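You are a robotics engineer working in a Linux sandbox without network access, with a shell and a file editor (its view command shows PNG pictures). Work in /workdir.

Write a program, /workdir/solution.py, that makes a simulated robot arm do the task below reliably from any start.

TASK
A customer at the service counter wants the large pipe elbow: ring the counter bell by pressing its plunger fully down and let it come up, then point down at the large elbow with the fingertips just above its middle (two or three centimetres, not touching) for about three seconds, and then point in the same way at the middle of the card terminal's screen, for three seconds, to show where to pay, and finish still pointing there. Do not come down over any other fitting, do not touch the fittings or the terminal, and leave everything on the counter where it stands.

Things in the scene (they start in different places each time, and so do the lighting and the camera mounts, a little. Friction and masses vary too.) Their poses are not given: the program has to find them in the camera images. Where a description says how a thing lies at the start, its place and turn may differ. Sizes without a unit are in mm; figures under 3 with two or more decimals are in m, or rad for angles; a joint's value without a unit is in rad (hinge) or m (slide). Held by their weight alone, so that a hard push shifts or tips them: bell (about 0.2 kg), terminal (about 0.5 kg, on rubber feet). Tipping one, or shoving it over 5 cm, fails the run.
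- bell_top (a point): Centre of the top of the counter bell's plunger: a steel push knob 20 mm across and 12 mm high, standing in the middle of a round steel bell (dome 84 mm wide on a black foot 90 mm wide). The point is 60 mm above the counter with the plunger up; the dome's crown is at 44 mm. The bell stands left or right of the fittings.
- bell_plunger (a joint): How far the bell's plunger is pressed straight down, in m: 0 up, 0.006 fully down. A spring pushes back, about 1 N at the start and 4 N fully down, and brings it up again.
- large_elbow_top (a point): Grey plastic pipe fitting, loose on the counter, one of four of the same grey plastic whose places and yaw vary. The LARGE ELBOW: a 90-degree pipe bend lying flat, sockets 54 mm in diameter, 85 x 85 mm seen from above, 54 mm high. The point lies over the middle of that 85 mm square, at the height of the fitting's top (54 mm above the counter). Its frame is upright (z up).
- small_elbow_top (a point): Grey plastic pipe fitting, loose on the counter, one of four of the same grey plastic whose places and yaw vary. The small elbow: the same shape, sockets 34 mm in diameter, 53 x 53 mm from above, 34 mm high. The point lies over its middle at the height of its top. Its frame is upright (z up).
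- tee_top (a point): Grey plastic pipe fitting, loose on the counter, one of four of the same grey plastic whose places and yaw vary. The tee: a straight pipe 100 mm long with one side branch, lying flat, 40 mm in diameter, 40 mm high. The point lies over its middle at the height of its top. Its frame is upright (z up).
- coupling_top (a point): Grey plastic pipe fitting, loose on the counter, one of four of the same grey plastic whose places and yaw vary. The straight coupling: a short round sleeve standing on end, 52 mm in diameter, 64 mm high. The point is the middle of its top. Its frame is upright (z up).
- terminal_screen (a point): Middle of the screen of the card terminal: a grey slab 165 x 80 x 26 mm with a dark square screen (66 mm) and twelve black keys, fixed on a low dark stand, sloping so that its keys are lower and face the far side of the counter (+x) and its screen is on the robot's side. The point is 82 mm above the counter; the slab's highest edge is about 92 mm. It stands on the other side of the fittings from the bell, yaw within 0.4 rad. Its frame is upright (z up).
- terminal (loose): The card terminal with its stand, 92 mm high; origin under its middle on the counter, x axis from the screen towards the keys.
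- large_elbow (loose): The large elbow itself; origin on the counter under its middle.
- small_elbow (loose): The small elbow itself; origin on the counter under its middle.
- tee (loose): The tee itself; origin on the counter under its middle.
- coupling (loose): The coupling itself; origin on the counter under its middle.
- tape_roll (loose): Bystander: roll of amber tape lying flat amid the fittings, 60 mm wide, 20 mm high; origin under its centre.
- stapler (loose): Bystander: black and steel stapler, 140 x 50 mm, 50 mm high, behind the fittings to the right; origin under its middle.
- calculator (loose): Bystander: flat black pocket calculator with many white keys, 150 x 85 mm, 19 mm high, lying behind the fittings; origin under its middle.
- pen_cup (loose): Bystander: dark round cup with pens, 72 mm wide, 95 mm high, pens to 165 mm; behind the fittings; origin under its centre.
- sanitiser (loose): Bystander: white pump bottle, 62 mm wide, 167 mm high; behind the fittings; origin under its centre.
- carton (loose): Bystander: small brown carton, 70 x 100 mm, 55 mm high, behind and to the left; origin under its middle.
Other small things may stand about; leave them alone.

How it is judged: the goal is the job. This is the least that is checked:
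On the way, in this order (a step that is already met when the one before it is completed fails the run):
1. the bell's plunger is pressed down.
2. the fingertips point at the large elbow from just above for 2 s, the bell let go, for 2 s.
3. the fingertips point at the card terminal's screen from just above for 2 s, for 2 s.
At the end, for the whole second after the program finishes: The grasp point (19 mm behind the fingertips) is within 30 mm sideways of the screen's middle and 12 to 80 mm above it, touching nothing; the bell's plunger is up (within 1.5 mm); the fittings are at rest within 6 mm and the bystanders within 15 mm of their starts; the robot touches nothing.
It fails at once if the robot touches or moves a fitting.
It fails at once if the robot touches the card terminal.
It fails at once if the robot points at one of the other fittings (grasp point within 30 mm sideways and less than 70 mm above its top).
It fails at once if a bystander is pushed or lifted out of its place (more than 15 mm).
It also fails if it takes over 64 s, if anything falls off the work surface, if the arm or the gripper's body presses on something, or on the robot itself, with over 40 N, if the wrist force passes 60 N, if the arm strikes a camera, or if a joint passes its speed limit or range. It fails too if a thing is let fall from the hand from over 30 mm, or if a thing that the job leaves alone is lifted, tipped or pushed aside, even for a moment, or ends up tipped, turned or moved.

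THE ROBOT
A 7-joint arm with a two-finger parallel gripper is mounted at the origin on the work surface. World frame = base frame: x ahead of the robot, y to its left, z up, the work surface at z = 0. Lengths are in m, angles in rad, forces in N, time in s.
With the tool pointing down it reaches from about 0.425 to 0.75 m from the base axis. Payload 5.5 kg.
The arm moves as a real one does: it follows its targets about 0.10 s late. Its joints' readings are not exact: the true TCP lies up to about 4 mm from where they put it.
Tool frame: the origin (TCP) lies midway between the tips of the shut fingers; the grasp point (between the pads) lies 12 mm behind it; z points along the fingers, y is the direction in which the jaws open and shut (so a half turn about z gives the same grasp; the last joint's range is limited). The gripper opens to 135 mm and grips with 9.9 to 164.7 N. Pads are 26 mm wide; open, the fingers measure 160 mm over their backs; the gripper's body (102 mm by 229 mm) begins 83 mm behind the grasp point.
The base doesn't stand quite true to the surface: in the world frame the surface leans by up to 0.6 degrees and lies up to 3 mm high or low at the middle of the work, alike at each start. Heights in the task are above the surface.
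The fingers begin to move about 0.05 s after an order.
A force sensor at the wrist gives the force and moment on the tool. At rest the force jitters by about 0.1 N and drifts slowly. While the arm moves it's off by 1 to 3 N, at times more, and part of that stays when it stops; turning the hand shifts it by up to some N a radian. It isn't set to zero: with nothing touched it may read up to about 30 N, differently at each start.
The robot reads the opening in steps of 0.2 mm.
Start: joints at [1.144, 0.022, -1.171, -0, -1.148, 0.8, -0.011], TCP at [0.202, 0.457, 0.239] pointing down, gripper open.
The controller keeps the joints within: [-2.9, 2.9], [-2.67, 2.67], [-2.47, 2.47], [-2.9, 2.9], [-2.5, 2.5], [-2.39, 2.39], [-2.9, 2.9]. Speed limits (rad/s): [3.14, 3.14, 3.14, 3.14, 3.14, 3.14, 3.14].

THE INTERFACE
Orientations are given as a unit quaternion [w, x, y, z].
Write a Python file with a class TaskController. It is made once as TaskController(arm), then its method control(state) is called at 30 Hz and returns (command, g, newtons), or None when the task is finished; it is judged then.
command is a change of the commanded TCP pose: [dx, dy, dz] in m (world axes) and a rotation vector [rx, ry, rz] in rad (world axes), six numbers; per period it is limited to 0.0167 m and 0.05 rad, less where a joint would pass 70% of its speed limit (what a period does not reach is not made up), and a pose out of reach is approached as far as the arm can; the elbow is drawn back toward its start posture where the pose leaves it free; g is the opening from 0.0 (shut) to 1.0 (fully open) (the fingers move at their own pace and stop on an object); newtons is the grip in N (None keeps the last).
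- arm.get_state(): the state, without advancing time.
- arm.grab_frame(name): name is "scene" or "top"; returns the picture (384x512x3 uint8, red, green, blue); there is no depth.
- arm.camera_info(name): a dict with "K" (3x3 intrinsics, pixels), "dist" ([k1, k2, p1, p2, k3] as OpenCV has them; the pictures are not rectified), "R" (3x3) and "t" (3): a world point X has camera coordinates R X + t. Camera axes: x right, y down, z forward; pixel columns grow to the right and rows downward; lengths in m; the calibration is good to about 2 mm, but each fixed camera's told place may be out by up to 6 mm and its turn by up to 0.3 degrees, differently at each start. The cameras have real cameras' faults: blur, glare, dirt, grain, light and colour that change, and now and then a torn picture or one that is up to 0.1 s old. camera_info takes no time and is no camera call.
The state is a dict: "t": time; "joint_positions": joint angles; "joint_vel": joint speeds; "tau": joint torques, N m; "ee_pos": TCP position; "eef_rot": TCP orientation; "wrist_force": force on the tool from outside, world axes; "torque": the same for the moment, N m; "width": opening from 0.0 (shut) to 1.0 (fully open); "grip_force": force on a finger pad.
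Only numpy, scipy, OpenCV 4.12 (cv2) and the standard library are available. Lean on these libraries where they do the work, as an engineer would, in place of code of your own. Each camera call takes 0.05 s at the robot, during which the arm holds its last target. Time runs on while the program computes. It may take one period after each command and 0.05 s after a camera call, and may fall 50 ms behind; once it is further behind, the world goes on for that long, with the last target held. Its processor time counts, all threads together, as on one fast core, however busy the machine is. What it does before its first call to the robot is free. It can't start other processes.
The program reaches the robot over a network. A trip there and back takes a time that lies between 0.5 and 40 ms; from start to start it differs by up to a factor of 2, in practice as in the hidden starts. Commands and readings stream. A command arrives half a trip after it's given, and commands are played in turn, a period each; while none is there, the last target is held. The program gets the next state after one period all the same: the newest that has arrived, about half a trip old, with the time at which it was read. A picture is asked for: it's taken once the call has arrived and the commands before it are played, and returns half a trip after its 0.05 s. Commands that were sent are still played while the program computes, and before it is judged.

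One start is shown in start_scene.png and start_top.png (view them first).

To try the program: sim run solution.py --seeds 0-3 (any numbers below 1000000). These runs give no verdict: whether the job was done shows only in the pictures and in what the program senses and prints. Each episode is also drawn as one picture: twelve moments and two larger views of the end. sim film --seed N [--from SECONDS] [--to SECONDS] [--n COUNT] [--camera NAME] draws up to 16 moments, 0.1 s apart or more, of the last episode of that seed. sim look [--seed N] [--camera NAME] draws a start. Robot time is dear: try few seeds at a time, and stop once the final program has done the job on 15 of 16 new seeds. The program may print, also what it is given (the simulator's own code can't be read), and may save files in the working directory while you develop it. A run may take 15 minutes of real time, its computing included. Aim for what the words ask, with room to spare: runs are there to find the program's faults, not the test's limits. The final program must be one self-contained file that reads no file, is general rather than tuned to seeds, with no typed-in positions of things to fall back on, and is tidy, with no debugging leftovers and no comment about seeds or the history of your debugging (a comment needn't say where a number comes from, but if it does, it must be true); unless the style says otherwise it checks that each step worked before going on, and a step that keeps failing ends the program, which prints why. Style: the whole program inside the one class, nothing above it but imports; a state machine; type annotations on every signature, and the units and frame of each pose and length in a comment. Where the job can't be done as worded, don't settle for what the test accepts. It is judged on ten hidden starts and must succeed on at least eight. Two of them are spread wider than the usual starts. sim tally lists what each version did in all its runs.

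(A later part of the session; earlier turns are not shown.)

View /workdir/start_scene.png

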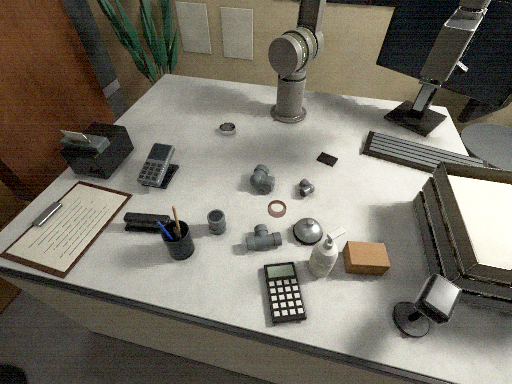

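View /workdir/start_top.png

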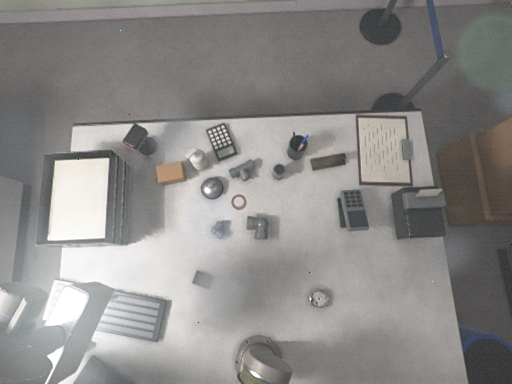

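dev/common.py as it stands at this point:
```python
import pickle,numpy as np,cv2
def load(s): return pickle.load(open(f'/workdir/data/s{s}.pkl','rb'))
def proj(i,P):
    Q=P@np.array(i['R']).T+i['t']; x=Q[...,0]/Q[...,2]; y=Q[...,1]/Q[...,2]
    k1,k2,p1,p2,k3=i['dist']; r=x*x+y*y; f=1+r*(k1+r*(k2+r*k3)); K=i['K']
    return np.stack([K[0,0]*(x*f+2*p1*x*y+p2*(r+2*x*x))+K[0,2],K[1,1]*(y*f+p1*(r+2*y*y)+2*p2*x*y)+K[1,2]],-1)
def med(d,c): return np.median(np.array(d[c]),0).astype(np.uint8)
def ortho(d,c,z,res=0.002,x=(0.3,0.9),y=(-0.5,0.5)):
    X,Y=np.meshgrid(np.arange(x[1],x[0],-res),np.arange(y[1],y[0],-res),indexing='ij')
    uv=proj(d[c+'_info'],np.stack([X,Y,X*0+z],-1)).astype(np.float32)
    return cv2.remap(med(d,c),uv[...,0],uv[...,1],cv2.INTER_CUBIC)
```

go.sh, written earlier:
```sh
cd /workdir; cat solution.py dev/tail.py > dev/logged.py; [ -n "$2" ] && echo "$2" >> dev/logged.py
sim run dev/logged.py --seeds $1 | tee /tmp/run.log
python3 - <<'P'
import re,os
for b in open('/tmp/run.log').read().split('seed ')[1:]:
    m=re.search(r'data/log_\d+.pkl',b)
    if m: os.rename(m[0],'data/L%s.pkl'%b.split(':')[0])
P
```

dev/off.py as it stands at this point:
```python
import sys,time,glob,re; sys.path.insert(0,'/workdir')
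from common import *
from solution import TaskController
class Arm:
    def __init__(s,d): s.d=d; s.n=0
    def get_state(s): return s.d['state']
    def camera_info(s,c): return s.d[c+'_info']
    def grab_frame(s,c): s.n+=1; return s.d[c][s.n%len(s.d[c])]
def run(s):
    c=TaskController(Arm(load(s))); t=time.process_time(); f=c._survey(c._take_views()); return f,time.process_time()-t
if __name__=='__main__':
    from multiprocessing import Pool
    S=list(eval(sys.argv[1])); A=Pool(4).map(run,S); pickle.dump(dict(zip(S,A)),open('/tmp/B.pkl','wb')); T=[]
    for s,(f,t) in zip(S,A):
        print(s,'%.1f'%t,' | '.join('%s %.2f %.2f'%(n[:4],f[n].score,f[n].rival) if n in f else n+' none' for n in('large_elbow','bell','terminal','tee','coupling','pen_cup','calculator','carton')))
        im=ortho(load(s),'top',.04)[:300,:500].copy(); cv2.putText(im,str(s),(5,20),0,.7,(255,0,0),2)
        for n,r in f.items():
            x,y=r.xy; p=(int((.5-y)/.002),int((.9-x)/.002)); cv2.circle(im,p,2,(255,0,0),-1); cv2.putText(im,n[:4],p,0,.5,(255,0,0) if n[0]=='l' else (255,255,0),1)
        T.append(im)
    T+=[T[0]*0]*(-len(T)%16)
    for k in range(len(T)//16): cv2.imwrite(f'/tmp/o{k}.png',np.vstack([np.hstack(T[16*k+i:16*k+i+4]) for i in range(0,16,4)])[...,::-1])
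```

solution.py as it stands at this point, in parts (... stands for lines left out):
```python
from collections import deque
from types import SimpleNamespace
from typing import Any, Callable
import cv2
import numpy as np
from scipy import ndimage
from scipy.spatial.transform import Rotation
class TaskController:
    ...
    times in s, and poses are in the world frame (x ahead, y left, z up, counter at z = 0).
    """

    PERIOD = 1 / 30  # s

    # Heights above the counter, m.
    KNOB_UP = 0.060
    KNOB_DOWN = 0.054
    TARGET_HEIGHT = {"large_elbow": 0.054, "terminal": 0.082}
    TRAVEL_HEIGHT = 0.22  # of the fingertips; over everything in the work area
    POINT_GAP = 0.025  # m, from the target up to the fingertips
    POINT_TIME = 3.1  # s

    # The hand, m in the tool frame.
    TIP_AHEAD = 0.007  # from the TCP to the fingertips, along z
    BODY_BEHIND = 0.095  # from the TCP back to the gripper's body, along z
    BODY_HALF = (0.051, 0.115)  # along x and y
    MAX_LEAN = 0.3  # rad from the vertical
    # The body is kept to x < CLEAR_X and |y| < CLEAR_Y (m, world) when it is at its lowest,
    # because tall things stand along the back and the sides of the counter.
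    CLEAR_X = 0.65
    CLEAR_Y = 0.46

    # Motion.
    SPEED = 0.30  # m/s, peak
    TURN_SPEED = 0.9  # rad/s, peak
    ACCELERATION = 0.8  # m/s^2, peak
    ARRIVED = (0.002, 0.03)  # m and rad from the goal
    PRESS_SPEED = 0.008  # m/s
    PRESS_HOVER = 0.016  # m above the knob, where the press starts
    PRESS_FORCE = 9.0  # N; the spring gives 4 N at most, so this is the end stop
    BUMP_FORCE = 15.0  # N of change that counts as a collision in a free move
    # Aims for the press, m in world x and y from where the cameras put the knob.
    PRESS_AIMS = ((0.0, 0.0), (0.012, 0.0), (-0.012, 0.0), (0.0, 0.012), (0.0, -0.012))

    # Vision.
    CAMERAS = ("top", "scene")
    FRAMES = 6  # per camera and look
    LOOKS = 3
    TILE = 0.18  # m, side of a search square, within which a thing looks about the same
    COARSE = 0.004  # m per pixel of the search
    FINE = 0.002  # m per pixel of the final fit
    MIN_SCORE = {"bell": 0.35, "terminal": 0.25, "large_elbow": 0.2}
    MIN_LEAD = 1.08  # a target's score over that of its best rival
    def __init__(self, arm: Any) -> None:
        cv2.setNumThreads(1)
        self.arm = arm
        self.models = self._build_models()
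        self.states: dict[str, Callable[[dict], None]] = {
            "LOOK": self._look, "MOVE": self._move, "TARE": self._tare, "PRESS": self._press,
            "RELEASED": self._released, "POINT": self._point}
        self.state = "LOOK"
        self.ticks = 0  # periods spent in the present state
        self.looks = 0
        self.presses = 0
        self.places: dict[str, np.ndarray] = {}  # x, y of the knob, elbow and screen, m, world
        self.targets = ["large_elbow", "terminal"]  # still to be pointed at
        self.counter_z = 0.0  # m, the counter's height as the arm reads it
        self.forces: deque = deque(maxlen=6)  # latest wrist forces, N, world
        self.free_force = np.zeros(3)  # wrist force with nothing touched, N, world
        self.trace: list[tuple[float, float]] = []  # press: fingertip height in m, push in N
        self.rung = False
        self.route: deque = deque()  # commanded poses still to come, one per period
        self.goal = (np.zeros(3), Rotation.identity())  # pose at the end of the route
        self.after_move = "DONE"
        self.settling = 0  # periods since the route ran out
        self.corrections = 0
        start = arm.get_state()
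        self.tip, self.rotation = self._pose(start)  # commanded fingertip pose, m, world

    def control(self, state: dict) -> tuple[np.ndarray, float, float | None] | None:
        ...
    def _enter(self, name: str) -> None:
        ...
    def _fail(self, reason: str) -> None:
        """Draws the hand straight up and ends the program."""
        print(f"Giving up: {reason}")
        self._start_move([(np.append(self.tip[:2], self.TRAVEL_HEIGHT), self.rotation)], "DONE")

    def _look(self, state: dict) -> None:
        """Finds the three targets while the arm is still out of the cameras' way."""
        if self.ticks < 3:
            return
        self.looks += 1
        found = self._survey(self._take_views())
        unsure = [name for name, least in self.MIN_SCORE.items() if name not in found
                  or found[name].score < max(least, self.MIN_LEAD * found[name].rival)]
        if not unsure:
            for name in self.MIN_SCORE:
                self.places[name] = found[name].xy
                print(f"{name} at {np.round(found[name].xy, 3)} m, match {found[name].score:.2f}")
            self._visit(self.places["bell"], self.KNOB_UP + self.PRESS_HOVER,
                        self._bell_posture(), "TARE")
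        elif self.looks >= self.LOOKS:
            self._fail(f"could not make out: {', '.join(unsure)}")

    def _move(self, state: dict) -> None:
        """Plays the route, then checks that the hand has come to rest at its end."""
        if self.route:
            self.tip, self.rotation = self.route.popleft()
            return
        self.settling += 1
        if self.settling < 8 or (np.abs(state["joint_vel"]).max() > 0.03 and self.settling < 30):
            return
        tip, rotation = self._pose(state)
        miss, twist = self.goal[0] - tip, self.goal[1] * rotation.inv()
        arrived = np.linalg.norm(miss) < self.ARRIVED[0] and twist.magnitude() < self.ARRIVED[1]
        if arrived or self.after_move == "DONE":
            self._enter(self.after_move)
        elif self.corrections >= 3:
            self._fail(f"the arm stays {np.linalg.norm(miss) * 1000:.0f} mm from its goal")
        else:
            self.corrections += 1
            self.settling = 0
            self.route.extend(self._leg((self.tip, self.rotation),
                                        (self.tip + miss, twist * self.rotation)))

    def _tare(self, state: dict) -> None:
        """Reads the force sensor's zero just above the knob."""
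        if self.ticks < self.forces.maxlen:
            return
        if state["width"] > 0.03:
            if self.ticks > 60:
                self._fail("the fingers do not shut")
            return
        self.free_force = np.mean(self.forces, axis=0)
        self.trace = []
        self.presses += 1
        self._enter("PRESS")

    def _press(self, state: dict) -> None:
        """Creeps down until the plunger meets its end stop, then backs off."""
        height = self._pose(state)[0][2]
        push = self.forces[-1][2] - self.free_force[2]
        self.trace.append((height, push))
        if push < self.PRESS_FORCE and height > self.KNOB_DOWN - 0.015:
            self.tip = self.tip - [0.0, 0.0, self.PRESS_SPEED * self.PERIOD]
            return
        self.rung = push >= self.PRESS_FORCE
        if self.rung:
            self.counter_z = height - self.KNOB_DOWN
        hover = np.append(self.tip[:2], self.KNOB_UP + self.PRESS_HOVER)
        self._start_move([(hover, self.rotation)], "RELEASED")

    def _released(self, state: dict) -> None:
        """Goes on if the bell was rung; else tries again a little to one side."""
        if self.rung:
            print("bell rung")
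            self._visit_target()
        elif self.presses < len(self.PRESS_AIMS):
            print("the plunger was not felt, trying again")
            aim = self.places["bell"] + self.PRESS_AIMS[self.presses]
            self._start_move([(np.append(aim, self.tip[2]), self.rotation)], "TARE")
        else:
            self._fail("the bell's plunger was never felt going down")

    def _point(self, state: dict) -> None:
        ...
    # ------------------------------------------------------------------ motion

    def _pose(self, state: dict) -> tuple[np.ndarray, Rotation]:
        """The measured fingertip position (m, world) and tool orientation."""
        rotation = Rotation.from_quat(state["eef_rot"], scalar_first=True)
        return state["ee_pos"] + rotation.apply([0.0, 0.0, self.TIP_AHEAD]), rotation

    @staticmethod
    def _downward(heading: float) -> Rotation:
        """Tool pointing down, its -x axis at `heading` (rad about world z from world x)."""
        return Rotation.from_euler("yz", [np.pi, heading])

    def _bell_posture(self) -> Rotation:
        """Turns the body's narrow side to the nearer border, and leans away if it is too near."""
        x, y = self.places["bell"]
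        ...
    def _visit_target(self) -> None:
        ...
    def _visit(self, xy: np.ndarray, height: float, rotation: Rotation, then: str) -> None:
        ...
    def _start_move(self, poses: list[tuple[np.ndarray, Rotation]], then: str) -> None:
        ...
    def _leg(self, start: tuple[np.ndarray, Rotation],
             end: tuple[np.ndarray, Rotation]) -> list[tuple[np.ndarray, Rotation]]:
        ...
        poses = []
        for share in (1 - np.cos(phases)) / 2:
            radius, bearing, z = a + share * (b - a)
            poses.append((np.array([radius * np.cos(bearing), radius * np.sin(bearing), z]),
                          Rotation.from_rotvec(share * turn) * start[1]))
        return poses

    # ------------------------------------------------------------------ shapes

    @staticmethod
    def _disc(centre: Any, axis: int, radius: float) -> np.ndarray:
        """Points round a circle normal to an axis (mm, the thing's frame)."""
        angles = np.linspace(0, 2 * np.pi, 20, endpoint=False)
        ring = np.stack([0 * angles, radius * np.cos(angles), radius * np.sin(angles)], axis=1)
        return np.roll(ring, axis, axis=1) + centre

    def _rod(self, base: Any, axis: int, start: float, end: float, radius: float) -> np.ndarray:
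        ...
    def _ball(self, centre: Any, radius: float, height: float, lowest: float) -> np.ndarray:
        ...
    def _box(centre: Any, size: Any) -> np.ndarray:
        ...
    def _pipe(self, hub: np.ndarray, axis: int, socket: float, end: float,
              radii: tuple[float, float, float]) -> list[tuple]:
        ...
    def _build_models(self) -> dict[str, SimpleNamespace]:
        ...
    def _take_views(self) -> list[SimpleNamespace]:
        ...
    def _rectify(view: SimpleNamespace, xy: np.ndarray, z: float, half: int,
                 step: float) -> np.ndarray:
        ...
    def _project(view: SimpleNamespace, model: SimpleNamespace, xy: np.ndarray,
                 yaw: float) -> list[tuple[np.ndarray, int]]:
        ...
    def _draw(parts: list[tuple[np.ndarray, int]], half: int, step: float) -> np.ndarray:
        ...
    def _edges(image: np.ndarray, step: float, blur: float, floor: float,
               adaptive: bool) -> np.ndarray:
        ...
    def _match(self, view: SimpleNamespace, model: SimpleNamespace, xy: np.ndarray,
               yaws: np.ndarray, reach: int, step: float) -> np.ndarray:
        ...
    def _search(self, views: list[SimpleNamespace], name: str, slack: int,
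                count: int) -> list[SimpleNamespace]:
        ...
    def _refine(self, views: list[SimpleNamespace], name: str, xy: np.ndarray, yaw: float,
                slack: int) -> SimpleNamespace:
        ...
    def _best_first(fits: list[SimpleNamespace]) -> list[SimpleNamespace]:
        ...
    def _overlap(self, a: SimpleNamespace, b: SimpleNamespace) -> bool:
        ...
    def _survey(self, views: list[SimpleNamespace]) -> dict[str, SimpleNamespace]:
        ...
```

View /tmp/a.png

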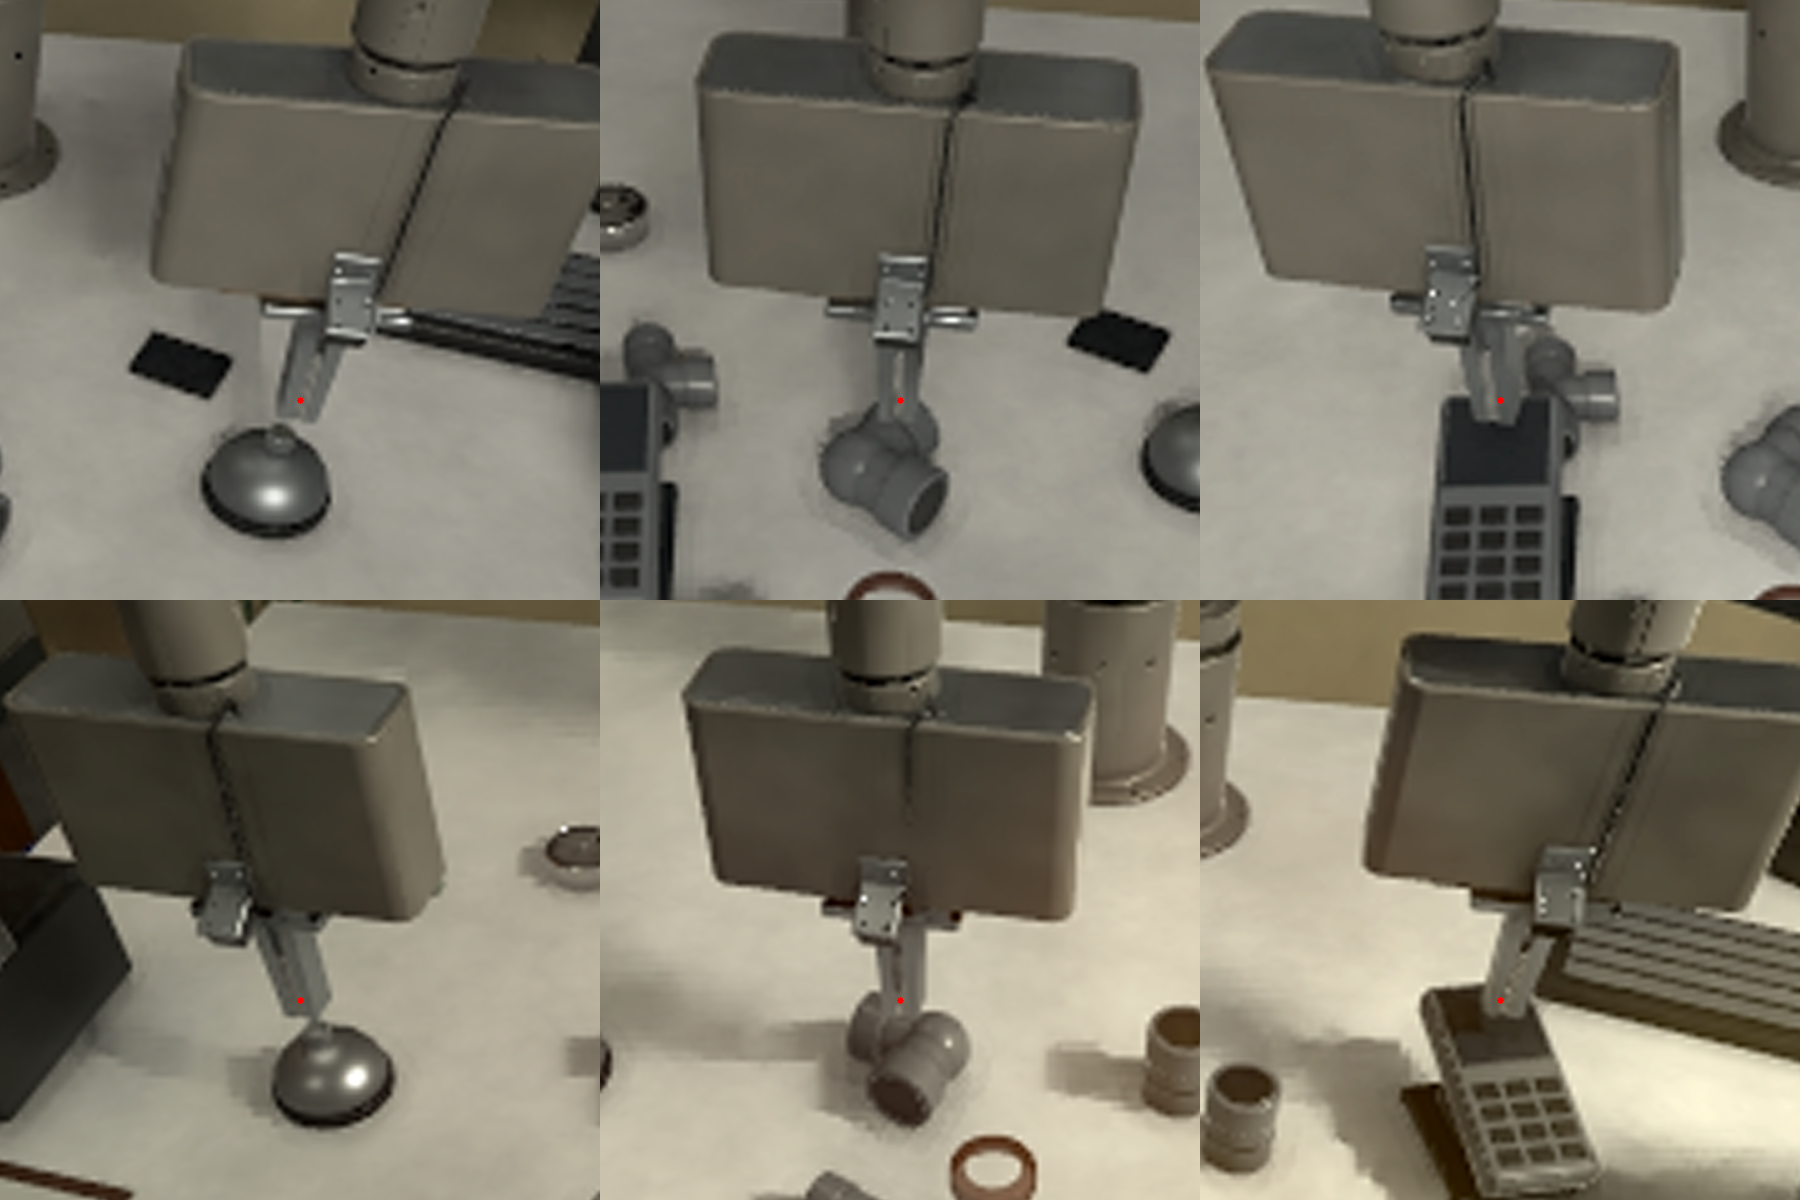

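```bash
cd /workdir/dev; python3 - <<'E'
from common import *
from scipy.optimize import least_squares
from scipy.spatial.transform import Rotation as Rot
S=[x for s in(1,2) for x in pickle.load(open(f'../data/L{s}.pkl','rb'))['shots']]
org=[(300,400),(900,400),(1500,400),(300,1000),(900,1000),(1500,1000)]
def tri(pts):
    def f(p):
        r=[]
        for (n,st,c),o,q in zip(S,org,pts):
            if q is None: continue
            i=c['scene'][1]; R=Rot.from_quat(st['eef_rot'],scalar_first=True)
            r+=list((proj(i,st['ee_pos']+R.apply(p))-proj(i,st['ee_pos']))*5-(np.array(q)-o))
        return r
    r=least_squares(f,np.zeros(3)); print(np.round(r.x*1000),np.round(r.fun))
tri([(346,343),(897,345),(1447,338),(222,941),(877,940),(1556,927)]) # bracket bottom
tri([(356,256),(903,256),(1446,248),(228,862),(884,860),(1568,849)]) # bracket top
tri([(162,283),(715,282),(1272,273),None,(722,882),(1372,872)]) # body low corner
tri([(265,312),(828,311),(1395,302),None,(826,910),(1474,905)]) # rail
tri([(296,420),None,(1497,422),(297,1016),None,(1504,1017)]) # tip
E
```

```text
[-61.   1. -98.] [ 4. -4.  3. -4.  4. -1. -3. -0. -5.  2. -6.  7.]
[ -31.   -0. -135.] [ 3. -1.  3. -1.  9. -2. -6. -1. -5.  1. -6.  3.]
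[ -32. -107. -106.] [ 1. -2.  5. -1.  2.  0. -7. -0. -2.  3.]
[-26. -42. -89.] [ 2. -3.  4. -2.  2.  2. -6.  1. -4.  1.]
[-12.   1.   6.] [ 4. -1.  1. -2. -1.  2. -5.  1.]
```

```bash
cd /workdir; python3 - <<'E'
s=open('solution.py').read()
def rep(a,b):
    global s
    assert s.count(a)==1,a
    s=s.replace(a,b)
def between(a,b,new):
    global s
    i=s.index(a); j=s.index(b,i); s=s[:i]+new+s[j:]
between('    BODY_BEHIND =','    # Motion.','''    BODY_BEHIND = 0.102  # from the fingertips back to the gripper's body, along z
    BODY_FRONT = 0.07  # how far the bracket on the body stands out, along -x
    BODY_SIDE = 0.115  # half the body's length, along y
    MAX_LEAN = 0.3  # rad from the vertical
    # Limits for the body when it is low (m, world): tall things line the back and the sides.
    CLEAR_X = 0.65
    CLEAR_Y = (-0.54, 0.47)

''')
rep('''    ARRIVED = (0.002, 0.03)  # m and rad from the goal
''','''    ARRIVED = (0.003, 0.03)  # m and rad from the goal
    CORRECTIONS = 3  # per goal
''')
rep('''    BUMP_FORCE = 15.0  # N of change that counts as a collision in a free move
''','''    SPRING_FORCE = 1.2  # N, the least that must be felt just above the end stop
    BUMP_FORCE = 12.0  # N upward that counts as a collision on the way down
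''')
rep('''    KNOB_DOWN = 0.054
''','''    KNOB_DOWN = 0.054
''')
rep('''    POINT_TIME = 3.1  # s
''','''    POINT_TIME = 3.0  # s
    KNOB_RADIUS = 0.010  # m
''')
rep('''        self.route: deque = deque()  # commanded poses still to come, one per period
        self.goal = (np.zeros(3), Rotation.identity())  # pose at the end of the route
''','''        self.goals: deque = deque()  # fingertip poses still to be reached, m, world
        self.route: deque = deque()  # commanded poses to the first goal, one per period
        self.descending = False
''')
rep('''        self._start_move([(np.append(self.tip[:2], self.TRAVEL_HEIGHT), self.rotation)], "DONE")
''','''        self._start_move([self._overhead()], "DONE")
''')
between('    def _move(','    def _tare','''    def _move(self, state: dict) -> None:
        """Goes from goal to goal, checking at each that the hand has come to rest there."""
        push = np.mean(self.forces, axis=0)[2] - self.free_force[2]
        if self.descending and push > self.BUMP_FORCE:
            self._fail("met something on the way down")
            return
        if self.route:
            self.tip, self.rotation = self.route.popleft()
            return
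        self.settling += 1
        if self.settling < 8 or (np.abs(state["joint_vel"]).max() > 0.03 and self.settling < 30):
            return
        tip, rotation = self._pose(state)
        miss, twist = self.goals[0][0] - tip, self.goals[0][1] * rotation.inv()
        arrived = np.linalg.norm(miss) < self.ARRIVED[0] and twist.magnitude() < self.ARRIVED[1]
        if arrived or self.after_move == "DONE":
            self.goals.popleft()
            self._next_goal()
        elif self.corrections < self.CORRECTIONS:
            self.corrections += 1
            self._plan(self.tip + miss, twist * self.rotation)
        else:
            self._fail(f"the arm stays {np.linalg.norm(miss) * 1000:.0f} mm from its goal")

''')
rep('''        self.trace = []
        self.presses''','''        self.trace = []
        self.presses''')
between('        self.rung = push >=','        hover = np','''        self.rung = push >= self.PRESS_FORCE and self._felt_spring()
        if self.rung:
            # A leaning fingertip meets the knob's rim, and so stops a little higher.
            down = self.rotation.apply([0.0, 0.0, 1.0])
            rim = self.KNOB_RADIUS * np.hypot(down[0], down[1])
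            self.counter_z = height - rim - self.KNOB_DOWN
''')
rep('''    def _released(''','''    def _felt_spring(self) -> bool:
        """Whether the press ran through the plunger's sprung stroke before it met a stop."""
        heights, pushes = np.array(self.trace).T
        above = heights - heights[-1]  # m over the stop
        sprung = pushes[(above > 0.0007) & (above < 0.0035)]
        free = pushes[above > 0.007][-15:]
        return (len(sprung) > 0 and len(free) > 0
                and np.median(sprung) - np.median(free) > self.SPRING_FORCE)

    def _released(''')
between('    @staticmethod\n    def _downward','    # ------------------------------------------------------------------ shapes','''    def _posture(self, xy: np.ndarray, may_lean: bool) -> Rotation:
        """Tool orientation (world) at xy (m, world): down, the body along the nearest border.

        If it may, the hand also leans away from that border as far as the body needs.
        """
        heading, room = 0.0, self.CLEAR_X - xy[0]  # rad about world z, m
        for border in self.CLEAR_Y:
            side = np.sign(border)
            if side * (border - xy[1]) < self.BODY_SIDE:
                heading, room = side * np.pi / 2, side * (border - xy[1])
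        lean = np.clip((self.BODY_FRONT - room) / self.BODY_BEHIND, 0.0, self.MAX_LEAN)
        return Rotation.from_euler("yz", [np.pi - (lean if may_lean else 0.0), heading])

    def _overhead(self) -> tuple[np.ndarray, Rotation]:
        """The fingertip pose (m, world) straight above the present one, at travelling height."""
        return np.append(self.tip[:2], max(self.tip[2], self.TRAVEL_HEIGHT)), self.rotation

    def _visit_target(self) -> None:
        """Sets off to point at the next target."""
        name = self.targets[0]
        height = self.counter_z + self.TARGET_HEIGHT[name] + self.POINT_GAP
        self._visit(self.places[name], height, self._posture(self.places[name], False), "POINT")

    def _visit(self, xy: np.ndarray, height: float, rotation: Rotation, then: str) -> None:
        """Goes straight up, across, and straight down to fingertips at xy, height (m, world)."""
        self._start_move([self._overhead(), (np.append(xy, self.TRAVEL_HEIGHT), rotation),
                          (np.append(xy, height), rotation)], then)

    def _start_move(self, goals: list[tuple[np.ndarray, Rotation]], then: str) -> None:
        """Starts through a list of fingertip poses (m, world); state `then` follows."""
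        self.goals, self.after_move = deque(goals), then
        self._enter("MOVE")
        self._next_goal()

    def _next_goal(self) -> None:
        """Plans the way to the first goal left, or ends the move."""
        if not self.goals:
            self._enter(self.after_move)
            return
        self.corrections = 0
        self.descending = self.goals[0][0][2] < self.tip[2] - 0.05
        self.free_force = np.mean(self.forces, axis=0)
        self._plan(*self.goals[0])

    def _plan(self, tip: np.ndarray, rotation: Rotation) -> None:
        """Lays a smooth route to a fingertip pose (m, world), on an arc about the base axis."""
        a, b = (np.array([np.hypot(p[0], p[1]), np.arctan2(p[1], p[0]), p[2]])
                for p in (self.tip, tip))  # radius m, bearing rad, height m
        length = np.linalg.norm((b - a) * [1.0, max(a[0], b[0]), 1.0])
        turn = (rotation * self.rotation.inv()).as_rotvec()
        duration = np.pi / 2 * max(length / self.SPEED, np.linalg.norm(turn) / self.TURN_SPEED,
                                   np.sqrt(2 * length / self.ACCELERATION))
        phases = np.linspace(0.0, np.pi, int(duration / self.PERIOD) + 2)[1:]
        self.route.clear()
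        self.settling = 0
        for share in (1 - np.cos(phases)) / 2:
            radius, bearing, z = a + share * (b - a)
            self.route.append((np.array([radius * np.cos(bearing), radius * np.sin(bearing), z]),
                               Rotation.from_rotvec(share * turn) * self.rotation))

''')
rep('self._bell_posture(), "TARE")','self._posture(self.places["bell"], True), "TARE")')
rep("SPEED = 0.30 ","SPEED = 0.35 ")
rep("TURN_SPEED = 0.9 ","TURN_SPEED = 1.0 ")
open('solution.py','w').write(s)
E
cat > /tmp/t.py <<'E'
_B=TaskController
class TaskController(_B):
    def _look(s,st):
        R=Rotation.from_euler("yz",[np.pi,0]); s._start_move([(np.array([x,0,.22]),R) for x in(.6,.75,.78,.81,.6,.42,.39)],"DONE")
    def _next_goal(s):
        st=s.arm.get_state(); print(s.tip.round(3),s._pose(st)[0].round(4),st['joint_positions'].round(2)); super()._next_goal()
E
cat solution.py /tmp/t.py > dev/reach.py; sim run dev/reach.py --seeds 0; cd dev; bash go.sh 19; bash go.sh 3;bash go.sh 24
```

```text
seed 0: ran (14.21 s)
  peaks (forces smoothed over 0.04 s; joint_speed as a share of its limit): {'wrist_N': 2.39, 'joint_speed': 0.64}
  printed:
    [0.202 0.457 0.231] [0.2018 0.4571 0.231 ] [ 1.14  0.02 -1.17  0.   -1.15  0.8  -0.01]
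    [0.6  0.   0.22] [6.002e-01 4.000e-04 2.206e-01] [-0.01  0.3  -0.92  0.   -1.    0.92 -0.01]
    [0.75 0.   0.22] [ 0.7504 -0.0009  0.219 ] [-0.01  0.81 -0.34  0.   -0.6   1.38 -0.01]
    [0.78 0.   0.22] [7.799e-01 7.000e-04 2.170e-01] [-0.01  0.96 -0.18  0.   -0.38  1.62 -0.01]
    [0.81 0.   0.22] [8.003e-01 5.000e-04 2.196e-01] [-0.01  1.14 -0.    0.   -0.    1.99 -0.01]
    [0.6  0.   0.22] [5.909e-01 3.000e-04 2.179e-01] [-0.01  0.17 -1.14  0.   -0.71  1.12 -0.01]
    [0.42 0.   0.22] [4.108e-01 3.000e-04 2.178e-01] [-0.01 -0.29 -1.49  0.   -1.12  0.81 -0.01]
    [0.39 0.   0.22] [3.807e-01 3.000e-04 2.177e-01] [-0.01 -0.35 -1.52  0.   -1.22  0.74 -0.01]
seed 0 drawn, picture: /workdir/pics/film_31_0.png
1 run
seed 19: ran (32.47 s, 6.0 s of it while the program computed)
  peaks (forces smoothed over 0.04 s; joint_speed as a share of its limit): {'wrist_N': 13.82, 'joint_speed': 0.34}
  printed:
    bell at [0.466 0.42 ] m, match 0.62
    terminal at [ 0.404 -0.335] m, match 0.54
    large_elbow at [0.509 0.177] m, match 0.55
    bell rung
    pointed at large_elbow
    pointed at terminal
    data/log_1799215059072869783.pkl counter_z -0.0021244275592779555
seed 19 drawn, picture: /workdir/pics/film_32_19.png
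1 run
seed 3: ran (32.28 s, 6.07 s of it while the program computed)
  peaks (forces smoothed over 0.04 s; joint_speed as a share of its limit): {'wrist_N': 12.32, 'joint_speed': 0.18}
  printed:
    bell at [0.611 0.205] m, match 0.55
    terminal at [ 0.494 -0.255] m, match 0.55
    large_elbow at [0.476 0.008] m, match 0.43
    bell rung
    pointed at large_elbow
    pointed at terminal
    data/log_1799215096947091966.pkl counter_z -0.004602153832371204
seed 3 drawn, picture: /workdir/pics/film_33_3.png
1 run
seed 24: ran (38.1 s, 6.39 s of it while the program computed)
  peaks (forces smoothed over 0.04 s; joint_speed as a share of its limit): {'wrist_N': 14.21, 'joint_speed': 0.22}
  printed:
    bell at [ 0.533 -0.427] m, match 0.64
    terminal at [0.329 0.299] m, match 0.53
    large_elbow at [ 0.691 -0.149] m, match 0.54
    bell rung
    pointed at large_elbow
    pointed at terminal
    data/log_1799215133696568355.pkl counter_z -0.0049937920569278135
seed 24 drawn, picture: /workdir/pics/film_34_24.png
1 run
```

```bash
cd /workdir/dev; cat > shots.py <<'E'
from common import *
import sys
R=[]
for s in sys.argv[1:]:
    L=pickle.load(open(f'../data/L{s}.pkl','rb')); r=[]
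    for n,st,c in L['shots'][-3:]:
        f,i=c['scene']; u,v=proj(i,st['ee_pos']); im=cv2.warpAffine(np.mean(f,0).astype(np.uint8),np.array([[3.5,0,300-3.5*u],[0,3.5,280-3.5*v]]),(600,500),flags=cv2.INTER_CUBIC)
        r.append(cv2.normalize(im,None,0,255,cv2.NORM_MINMAX))
    R.append(np.hstack(r))
    l=L['log']; H=np.array([(x[1]['ee_pos'][2],x[1]['wrist_force'][2]) for x in l if x[0]=='PRESS']); a=H[:,0]-H[-1,0]
    print(s,'spring',np.median(H[(a>.0007)&(a<.0035),1])-np.median(H[a>.007,1][-15:]),[round(1000*(st['ee_pos'][2]-.007-L['cz']),1) for n,st,c in L['shots']],[(b[0],round(b[1]['t'],1)) for a,b in zip(l,l[1:]) if a[0]!=b[0]])
cv2.imwrite('/tmp/a.png',np.vstack(R)[...,::-1])
E
python3 shots.py 19 3 24
```

View /tmp/a.png

View /workdir/pics/film_32_19.png

```text
19 spring 2.858358880155821 [np.float64(79.5), np.float64(79.3), np.float64(104.0)] [('MOVE', 6.9), ('TARE', 10.0), ('PRESS', 10.4), ('MOVE', 13.4), ('RELEASED', 14.1), ('MOVE', 14.1), ('POINT', 19.3), ('MOVE', 22.5), ('POINT', 28.0), ('DONE', 31.2)]
3 spring 3.2028074576566294 [np.float64(81.2), np.float64(79.3), np.float64(107.6)] [('MOVE', 6.9), ('TARE', 11.2), ('PRESS', 11.5), ('MOVE', 14.8), ('RELEASED', 15.4), ('MOVE', 15.5), ('POINT', 20.8), ('MOVE', 23.9), ('POINT', 27.9), ('DONE', 31.0)]
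24 spring 2.7251071517297 [np.float64(81.6), np.float64(81.2), np.float64(107.3)] [('MOVE', 7.2), ('TARE', 14.7), ('PRESS', 15.0), ('MOVE', 18.7), ('RELEASED', 19.4), ('MOVE', 19.4), ('POINT', 24.6), ('MOVE', 27.8), ('POINT', 33.7), ('DONE', 36.8)]
```

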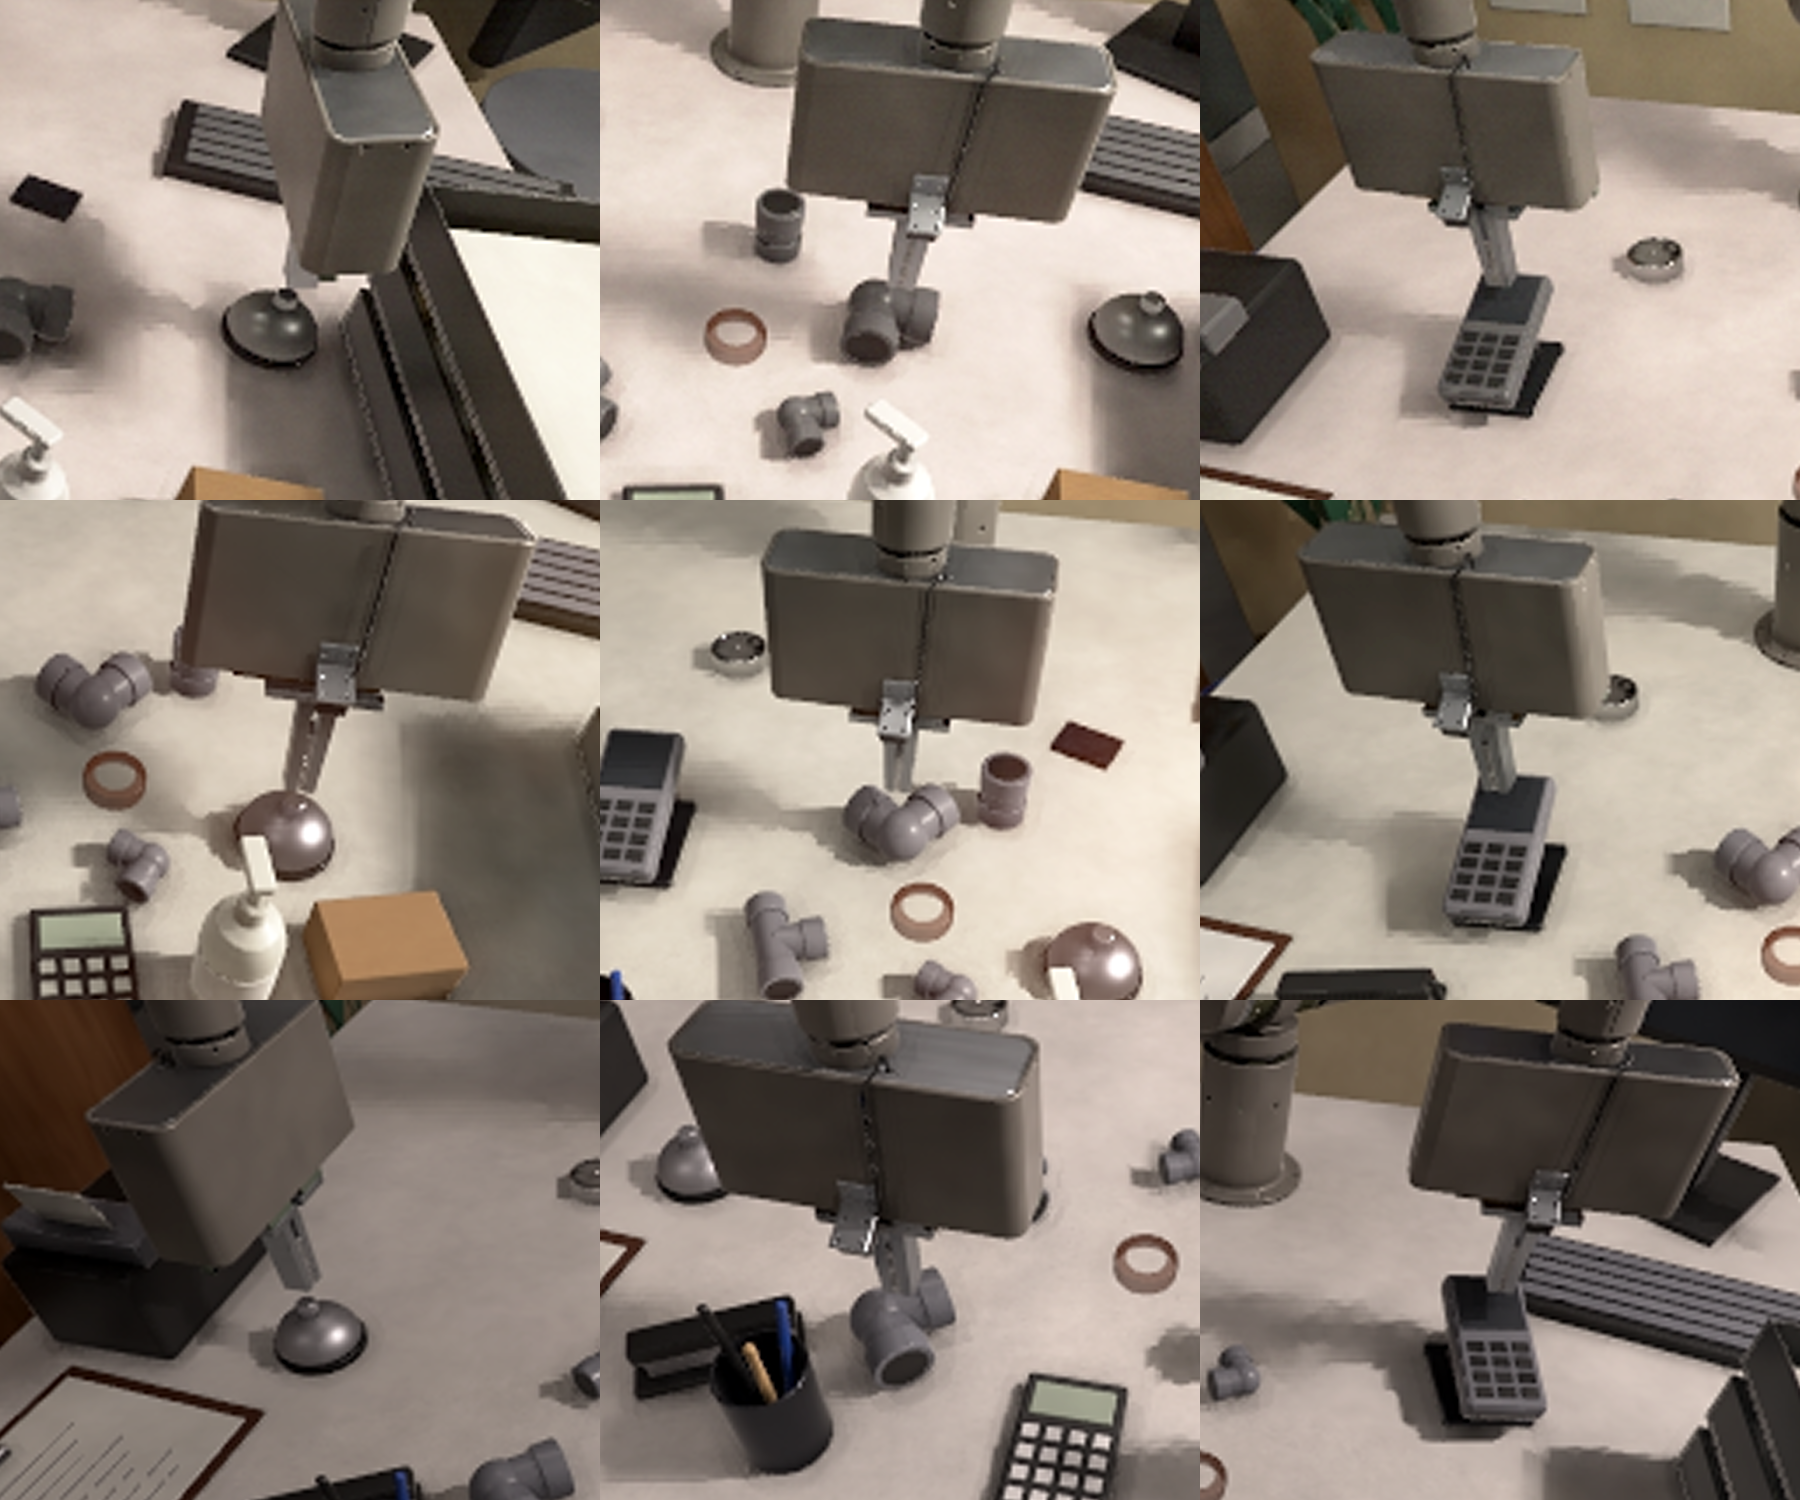

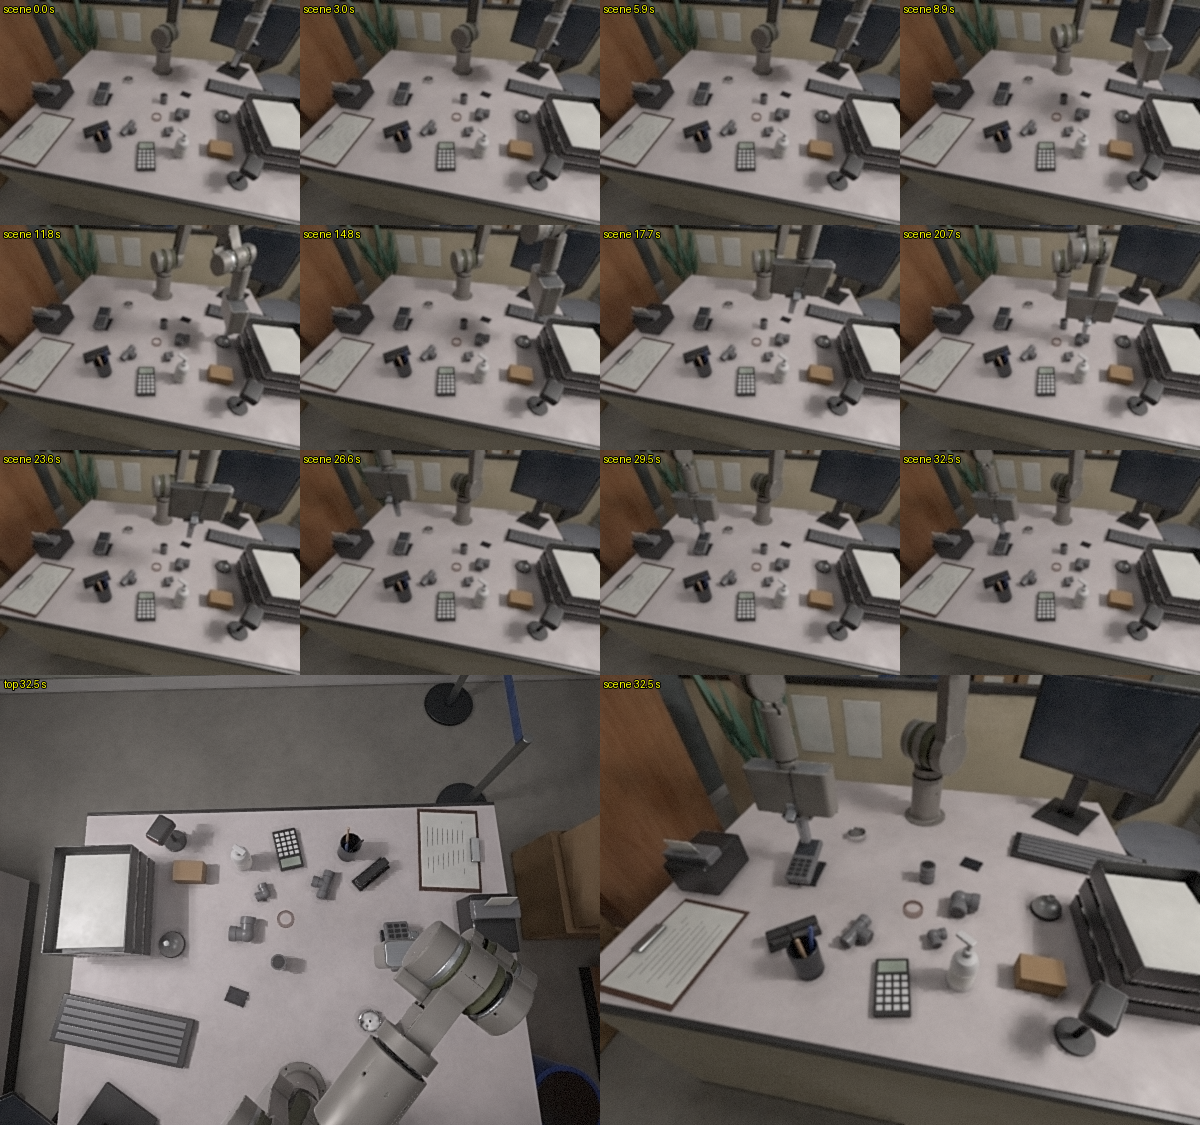

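```bash
cd /workdir; python3 - <<'E'
s=open('solution.py').read()
def rep(a,b):
    global s
    assert s.count(a)==1,a
    s=s.replace(a,b)
rep('''        arrived = np.linalg.norm(miss) < self.ARRIVED[0] and twist.magnitude() < self.ARRIVED[1]
        if arrived or self.after_move == "DONE":
''','''        error = max(np.linalg.norm(miss) / self.ARRIVED[0], twist.magnitude() / self.ARRIVED[1])
        allowed = 1.0 if self.corrections < self.CORRECTIONS else 2.0
        if error < allowed or self.after_move == "DONE":
''')
rep("CORRECTIONS = 3  # per goal","CORRECTIONS = 2  # per goal; after them twice ARRIVED will do")
rep('''    TARGET_HEIGHT = {"large_elbow": 0.054, "terminal": 0.082}
    TRAVEL_HEIGHT = 0.22  # of the fingertips; over everything in the work area
''','''    TARGET_HEIGHT = {"large_elbow": 0.054, "terminal": 0.082}
    TRAVEL_HEIGHT = 0.22  # of the fingertips; over everything in the work area

''')
rep('''        """Gives''' if 0 else '''        start = arm.get_state()
        self.tip, self.rotation = self._pose(start)  # commanded fingertip pose, m, world
''','''        # The commanded fingertip position (m, world) and tool orientation.
        self.tip, self.rotation = self._pose(arm.get_state())
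''')
open('solution.py','w').write(s)
E
cd dev; bash go.sh 8 "
_L=TaskController
class TaskController(_L):
    def _survey(s,v):
        f=super()._survey(v); f['bell'].xy=f['bell'].xy+[0.029,0]; return f"
cat > stress.py <<'E'
from off import *
from scipy.spatial.transform import Rotation as Rot
B=pickle.load(open('/tmp/B.pkl','rb'))
def r2(s):
    g=np.random.default_rng(s); d=load(s)
    for c in('top','scene'):
        k=g.uniform(.5,1.25); b=g.uniform(.4,.9)
        d[c]=[np.clip(cv2.GaussianBlur(f.astype(np.float32),(0,0),b)*k+g.normal(0,5,f.shape),0,255).astype(np.uint8) for f in d[c]]
        i=d[c+'_info']; i['t']=i['t']+g.uniform(-.003,.003,3); i['R']=Rot.from_rotvec(g.uniform(-.002,.002,3)).as_matrix()@i['R']
    c=TaskController(Arm(d)); f=c._survey(c._take_views())
    return s,' | '.join('%s %.2f %.2f e%2.0f'%(n[:4],f[n].score,f[n].rival,1000*np.linalg.norm(f[n].xy-B[s][0][n].xy)) if n in f else 'none' for n in c.MIN_SCORE)
from multiprocessing import Pool
for r in Pool(4).map(r2,range(28)): print(*r)
E
OMP_NUM_THREADS=1 OPENBLAS_NUM_THREADS=1 python3 stress.py; python3 - <<'E'
import pickle,numpy as np
l=pickle.load(open('../data/L8.pkl','rb'))['log']
for a,b in zip(l,l[1:]):
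    if a[0]!=b[0]: print(b[0],round(b[1]['t'],1),a[1]['ee_pos'].round(4),a[1]['wrist_force'].round(1))
E
```

```text
seed 8: ran (45.21 s, 6.02 s of it while the program computed)
  peaks (forces smoothed over 0.04 s; joint_speed as a share of its limit): {'wrist_N': 15.52, 'joint_speed': 0.18}
  printed:
    bell at [0.446 0.249] m, match 0.62
    terminal at [ 0.342 -0.253] m, match 0.51
    large_elbow at [0.599 0.064] m, match 0.53
    the plunger was not felt, trying again
    the plunger was not felt, trying again
    the plunger was not felt, trying again
    the plunger was not felt, trying again
    Giving up: the bell's plunger was never felt going down
    data/log_1799215222026332471.pkl counter_z 0.0
seed 8 drawn, picture: /workdir/pics/film_35_8.png
1 run
0 bell 0.64 0.35 e 4 | term 0.56 0.00 e 3 | larg 0.54 0.27 e 2
1 bell 0.63 0.28 e 2 | term 0.53 0.00 e 3 | larg 0.56 0.28 e 2
2 bell 0.65 0.24 e 2 | term 0.51 0.00 e 3 | larg 0.55 0.31 e 3
3 bell 0.56 0.00 e 3 | term 0.56 0.00 e 2 | larg 0.44 0.27 e 3
4 bell 0.70 0.26 e 2 | term 0.48 0.00 e 0 | larg 0.38 0.30 e 1
5 bell 0.64 0.33 e 4 | term 0.57 0.00 e 4 | larg 0.55 0.24 e 4
6 bell 0.69 0.31 e 3 | term 0.48 0.00 e 4 | larg 0.55 0.00 e 4
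7 bell 0.64 0.00 e 2 | term 0.55 0.00 e 1 | larg 0.47 0.24 e 1
8 bell 0.57 0.00 e 1 | term 0.53 0.00 e 2 | larg 0.51 0.00 e 1
9 bell 0.60 0.33 e 2 | term 0.55 0.00 e 2 | larg 0.40 0.00 e 3
10 bell 0.68 0.00 e 2 | term 0.53 0.00 e 0 | larg 0.54 0.00 e 1
11 bell 0.62 0.30 e 2 | term 0.54 0.00 e 3 | larg 0.49 0.22 e 2
12 bell 0.65 0.00 e 1 | term 0.49 0.00 e 1 | larg 0.35 0.00 e 1
13 bell 0.67 0.36 e 3 | term 0.44 0.00 e 3 | larg 0.49 0.26 e 2
14 bell 0.67 0.33 e 0 | term 0.55 0.19 e 2 | larg 0.52 0.00 e 1
15 bell 0.67 0.37 e 2 | term 0.39 0.14 e 2 | larg 0.59 0.00 e 1
16 bell 0.64 0.23 e 3 | term 0.54 0.16 e 2 | larg 0.42 0.00 e 2
17 bell 0.66 0.00 e 0 | term 0.53 0.00 e 1 | larg 0.53 0.00 e 1
18 bell 0.65 0.00 e 1 | term 0.51 0.00 e 2 | larg 0.34 0.00 e 2
19 bell 0.63 0.26 e 3 | term 0.54 0.00 e 4 | larg 0.56 0.27 e 4
20 bell 0.67 0.00 e 1 | term 0.53 0.00 e 2 | larg 0.52 0.00 e 2
21 bell 0.65 0.29 e 1 | term 0.54 0.15 e 6 | larg 0.42 0.00 e 1
22 bell 0.62 0.00 e 2 | term 0.54 0.00 e 2 | larg 0.52 0.00 e 3
23 bell 0.55 0.00 e 2 | term 0.53 0.00 e 1 | larg 0.42 0.22 e 1
24 bell 0.67 0.29 e 3 | term 0.53 0.00 e 3 | larg 0.55 0.24 e 2
25 bell 0.67 0.26 e 2 | term 0.54 0.00 e 1 | larg 0.53 0.23 e 2
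26 bell 0.56 0.00 e 0 | term 0.57 0.00 e 2 | larg 0.55 0.27 e 2
27 bell 0.68 0.25 e 1 | term 0.53 0.00 e 2 | larg 0.48 0.25 e 2
MOVE 6.8 [0.2018 0.4571 0.238 ] [-0.1  0.1  5.2]
TARE 10.5 [0.4464 0.25   0.0842] [-1.7  4.2  5.2]
PRESS 10.8 [0.4462 0.2498 0.0837] [-1.5  4.1  5.2]
MOVE 15.6 [0.4461 0.2494 0.046 ] [-1.6  4.4  5. ]
RELEASED 16.4 [0.4461 0.2499 0.0827] [-1.8  4.4  5.1]
MOVE 16.4 [0.446  0.2498 0.0828] [-1.9  4.3  5.1]
TARE 17.0 [0.4571 0.2504 0.0846] [-1.7  4.5  5. ]
PRESS 17.3 [0.4578 0.2496 0.0836] [-1.6  4.4  5.1]
MOVE 22.2 [0.4584 0.2489 0.046 ] [-2.2  3.9  5.4]
RELEASED 22.9 [0.4582 0.2497 0.0827] [-1.8  4.   5.1]
MOVE 23.0 [0.4581 0.2497 0.0828] [-2.   4.1  5.4]
TARE 23.6 [0.4339 0.2492 0.0842] [-1.8  4.1  5.2]
PRESS 23.9 [0.4338 0.2496 0.0837] [-1.9  4.2  5.2]
MOVE 28.7 [0.4344 0.249  0.0472] [-2.8  3.9 15.9]
RELEASED 29.4 [0.4345 0.2491 0.0825] [-1.7  4.2  4.8]
MOVE 29.5 [0.4344 0.249  0.0826] [-1.9  4.2  4.9]
TARE 30.1 [0.446  0.2608 0.0843] [-1.9  4.   5.3]
PRESS 30.4 [0.4457 0.2615 0.0836] [-1.7  4.2  5.2]
MOVE 35.2 [0.4463 0.261  0.046 ] [-1.7  4.5  5.2]
RELEASED 36.0 [0.4465 0.2611 0.0828] [-1.5  4.4  4.7]
MOVE 36.0 [0.4464 0.261  0.0828] [-1.8  4.5  5.1]
TARE 36.7 [0.4459 0.237  0.0843] [-1.7  3.8  5.2]
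PRESS 37.0 [0.4462 0.2369 0.0837] [-1.9  4.   5.5]
MOVE 41.9 [0.4463 0.2369 0.046 ] [-1.7  4.5  5.1]
RELEASED 42.6 [0.4465 0.237  0.0828] [-1.4  4.1  4.9]
MOVE 42.7 [0.4464 0.237  0.0829] [-1.5  4.1  4.9]
DONE 43.9 [0.4463 0.237  0.229 ] [-1.7  4.   5.2]
```

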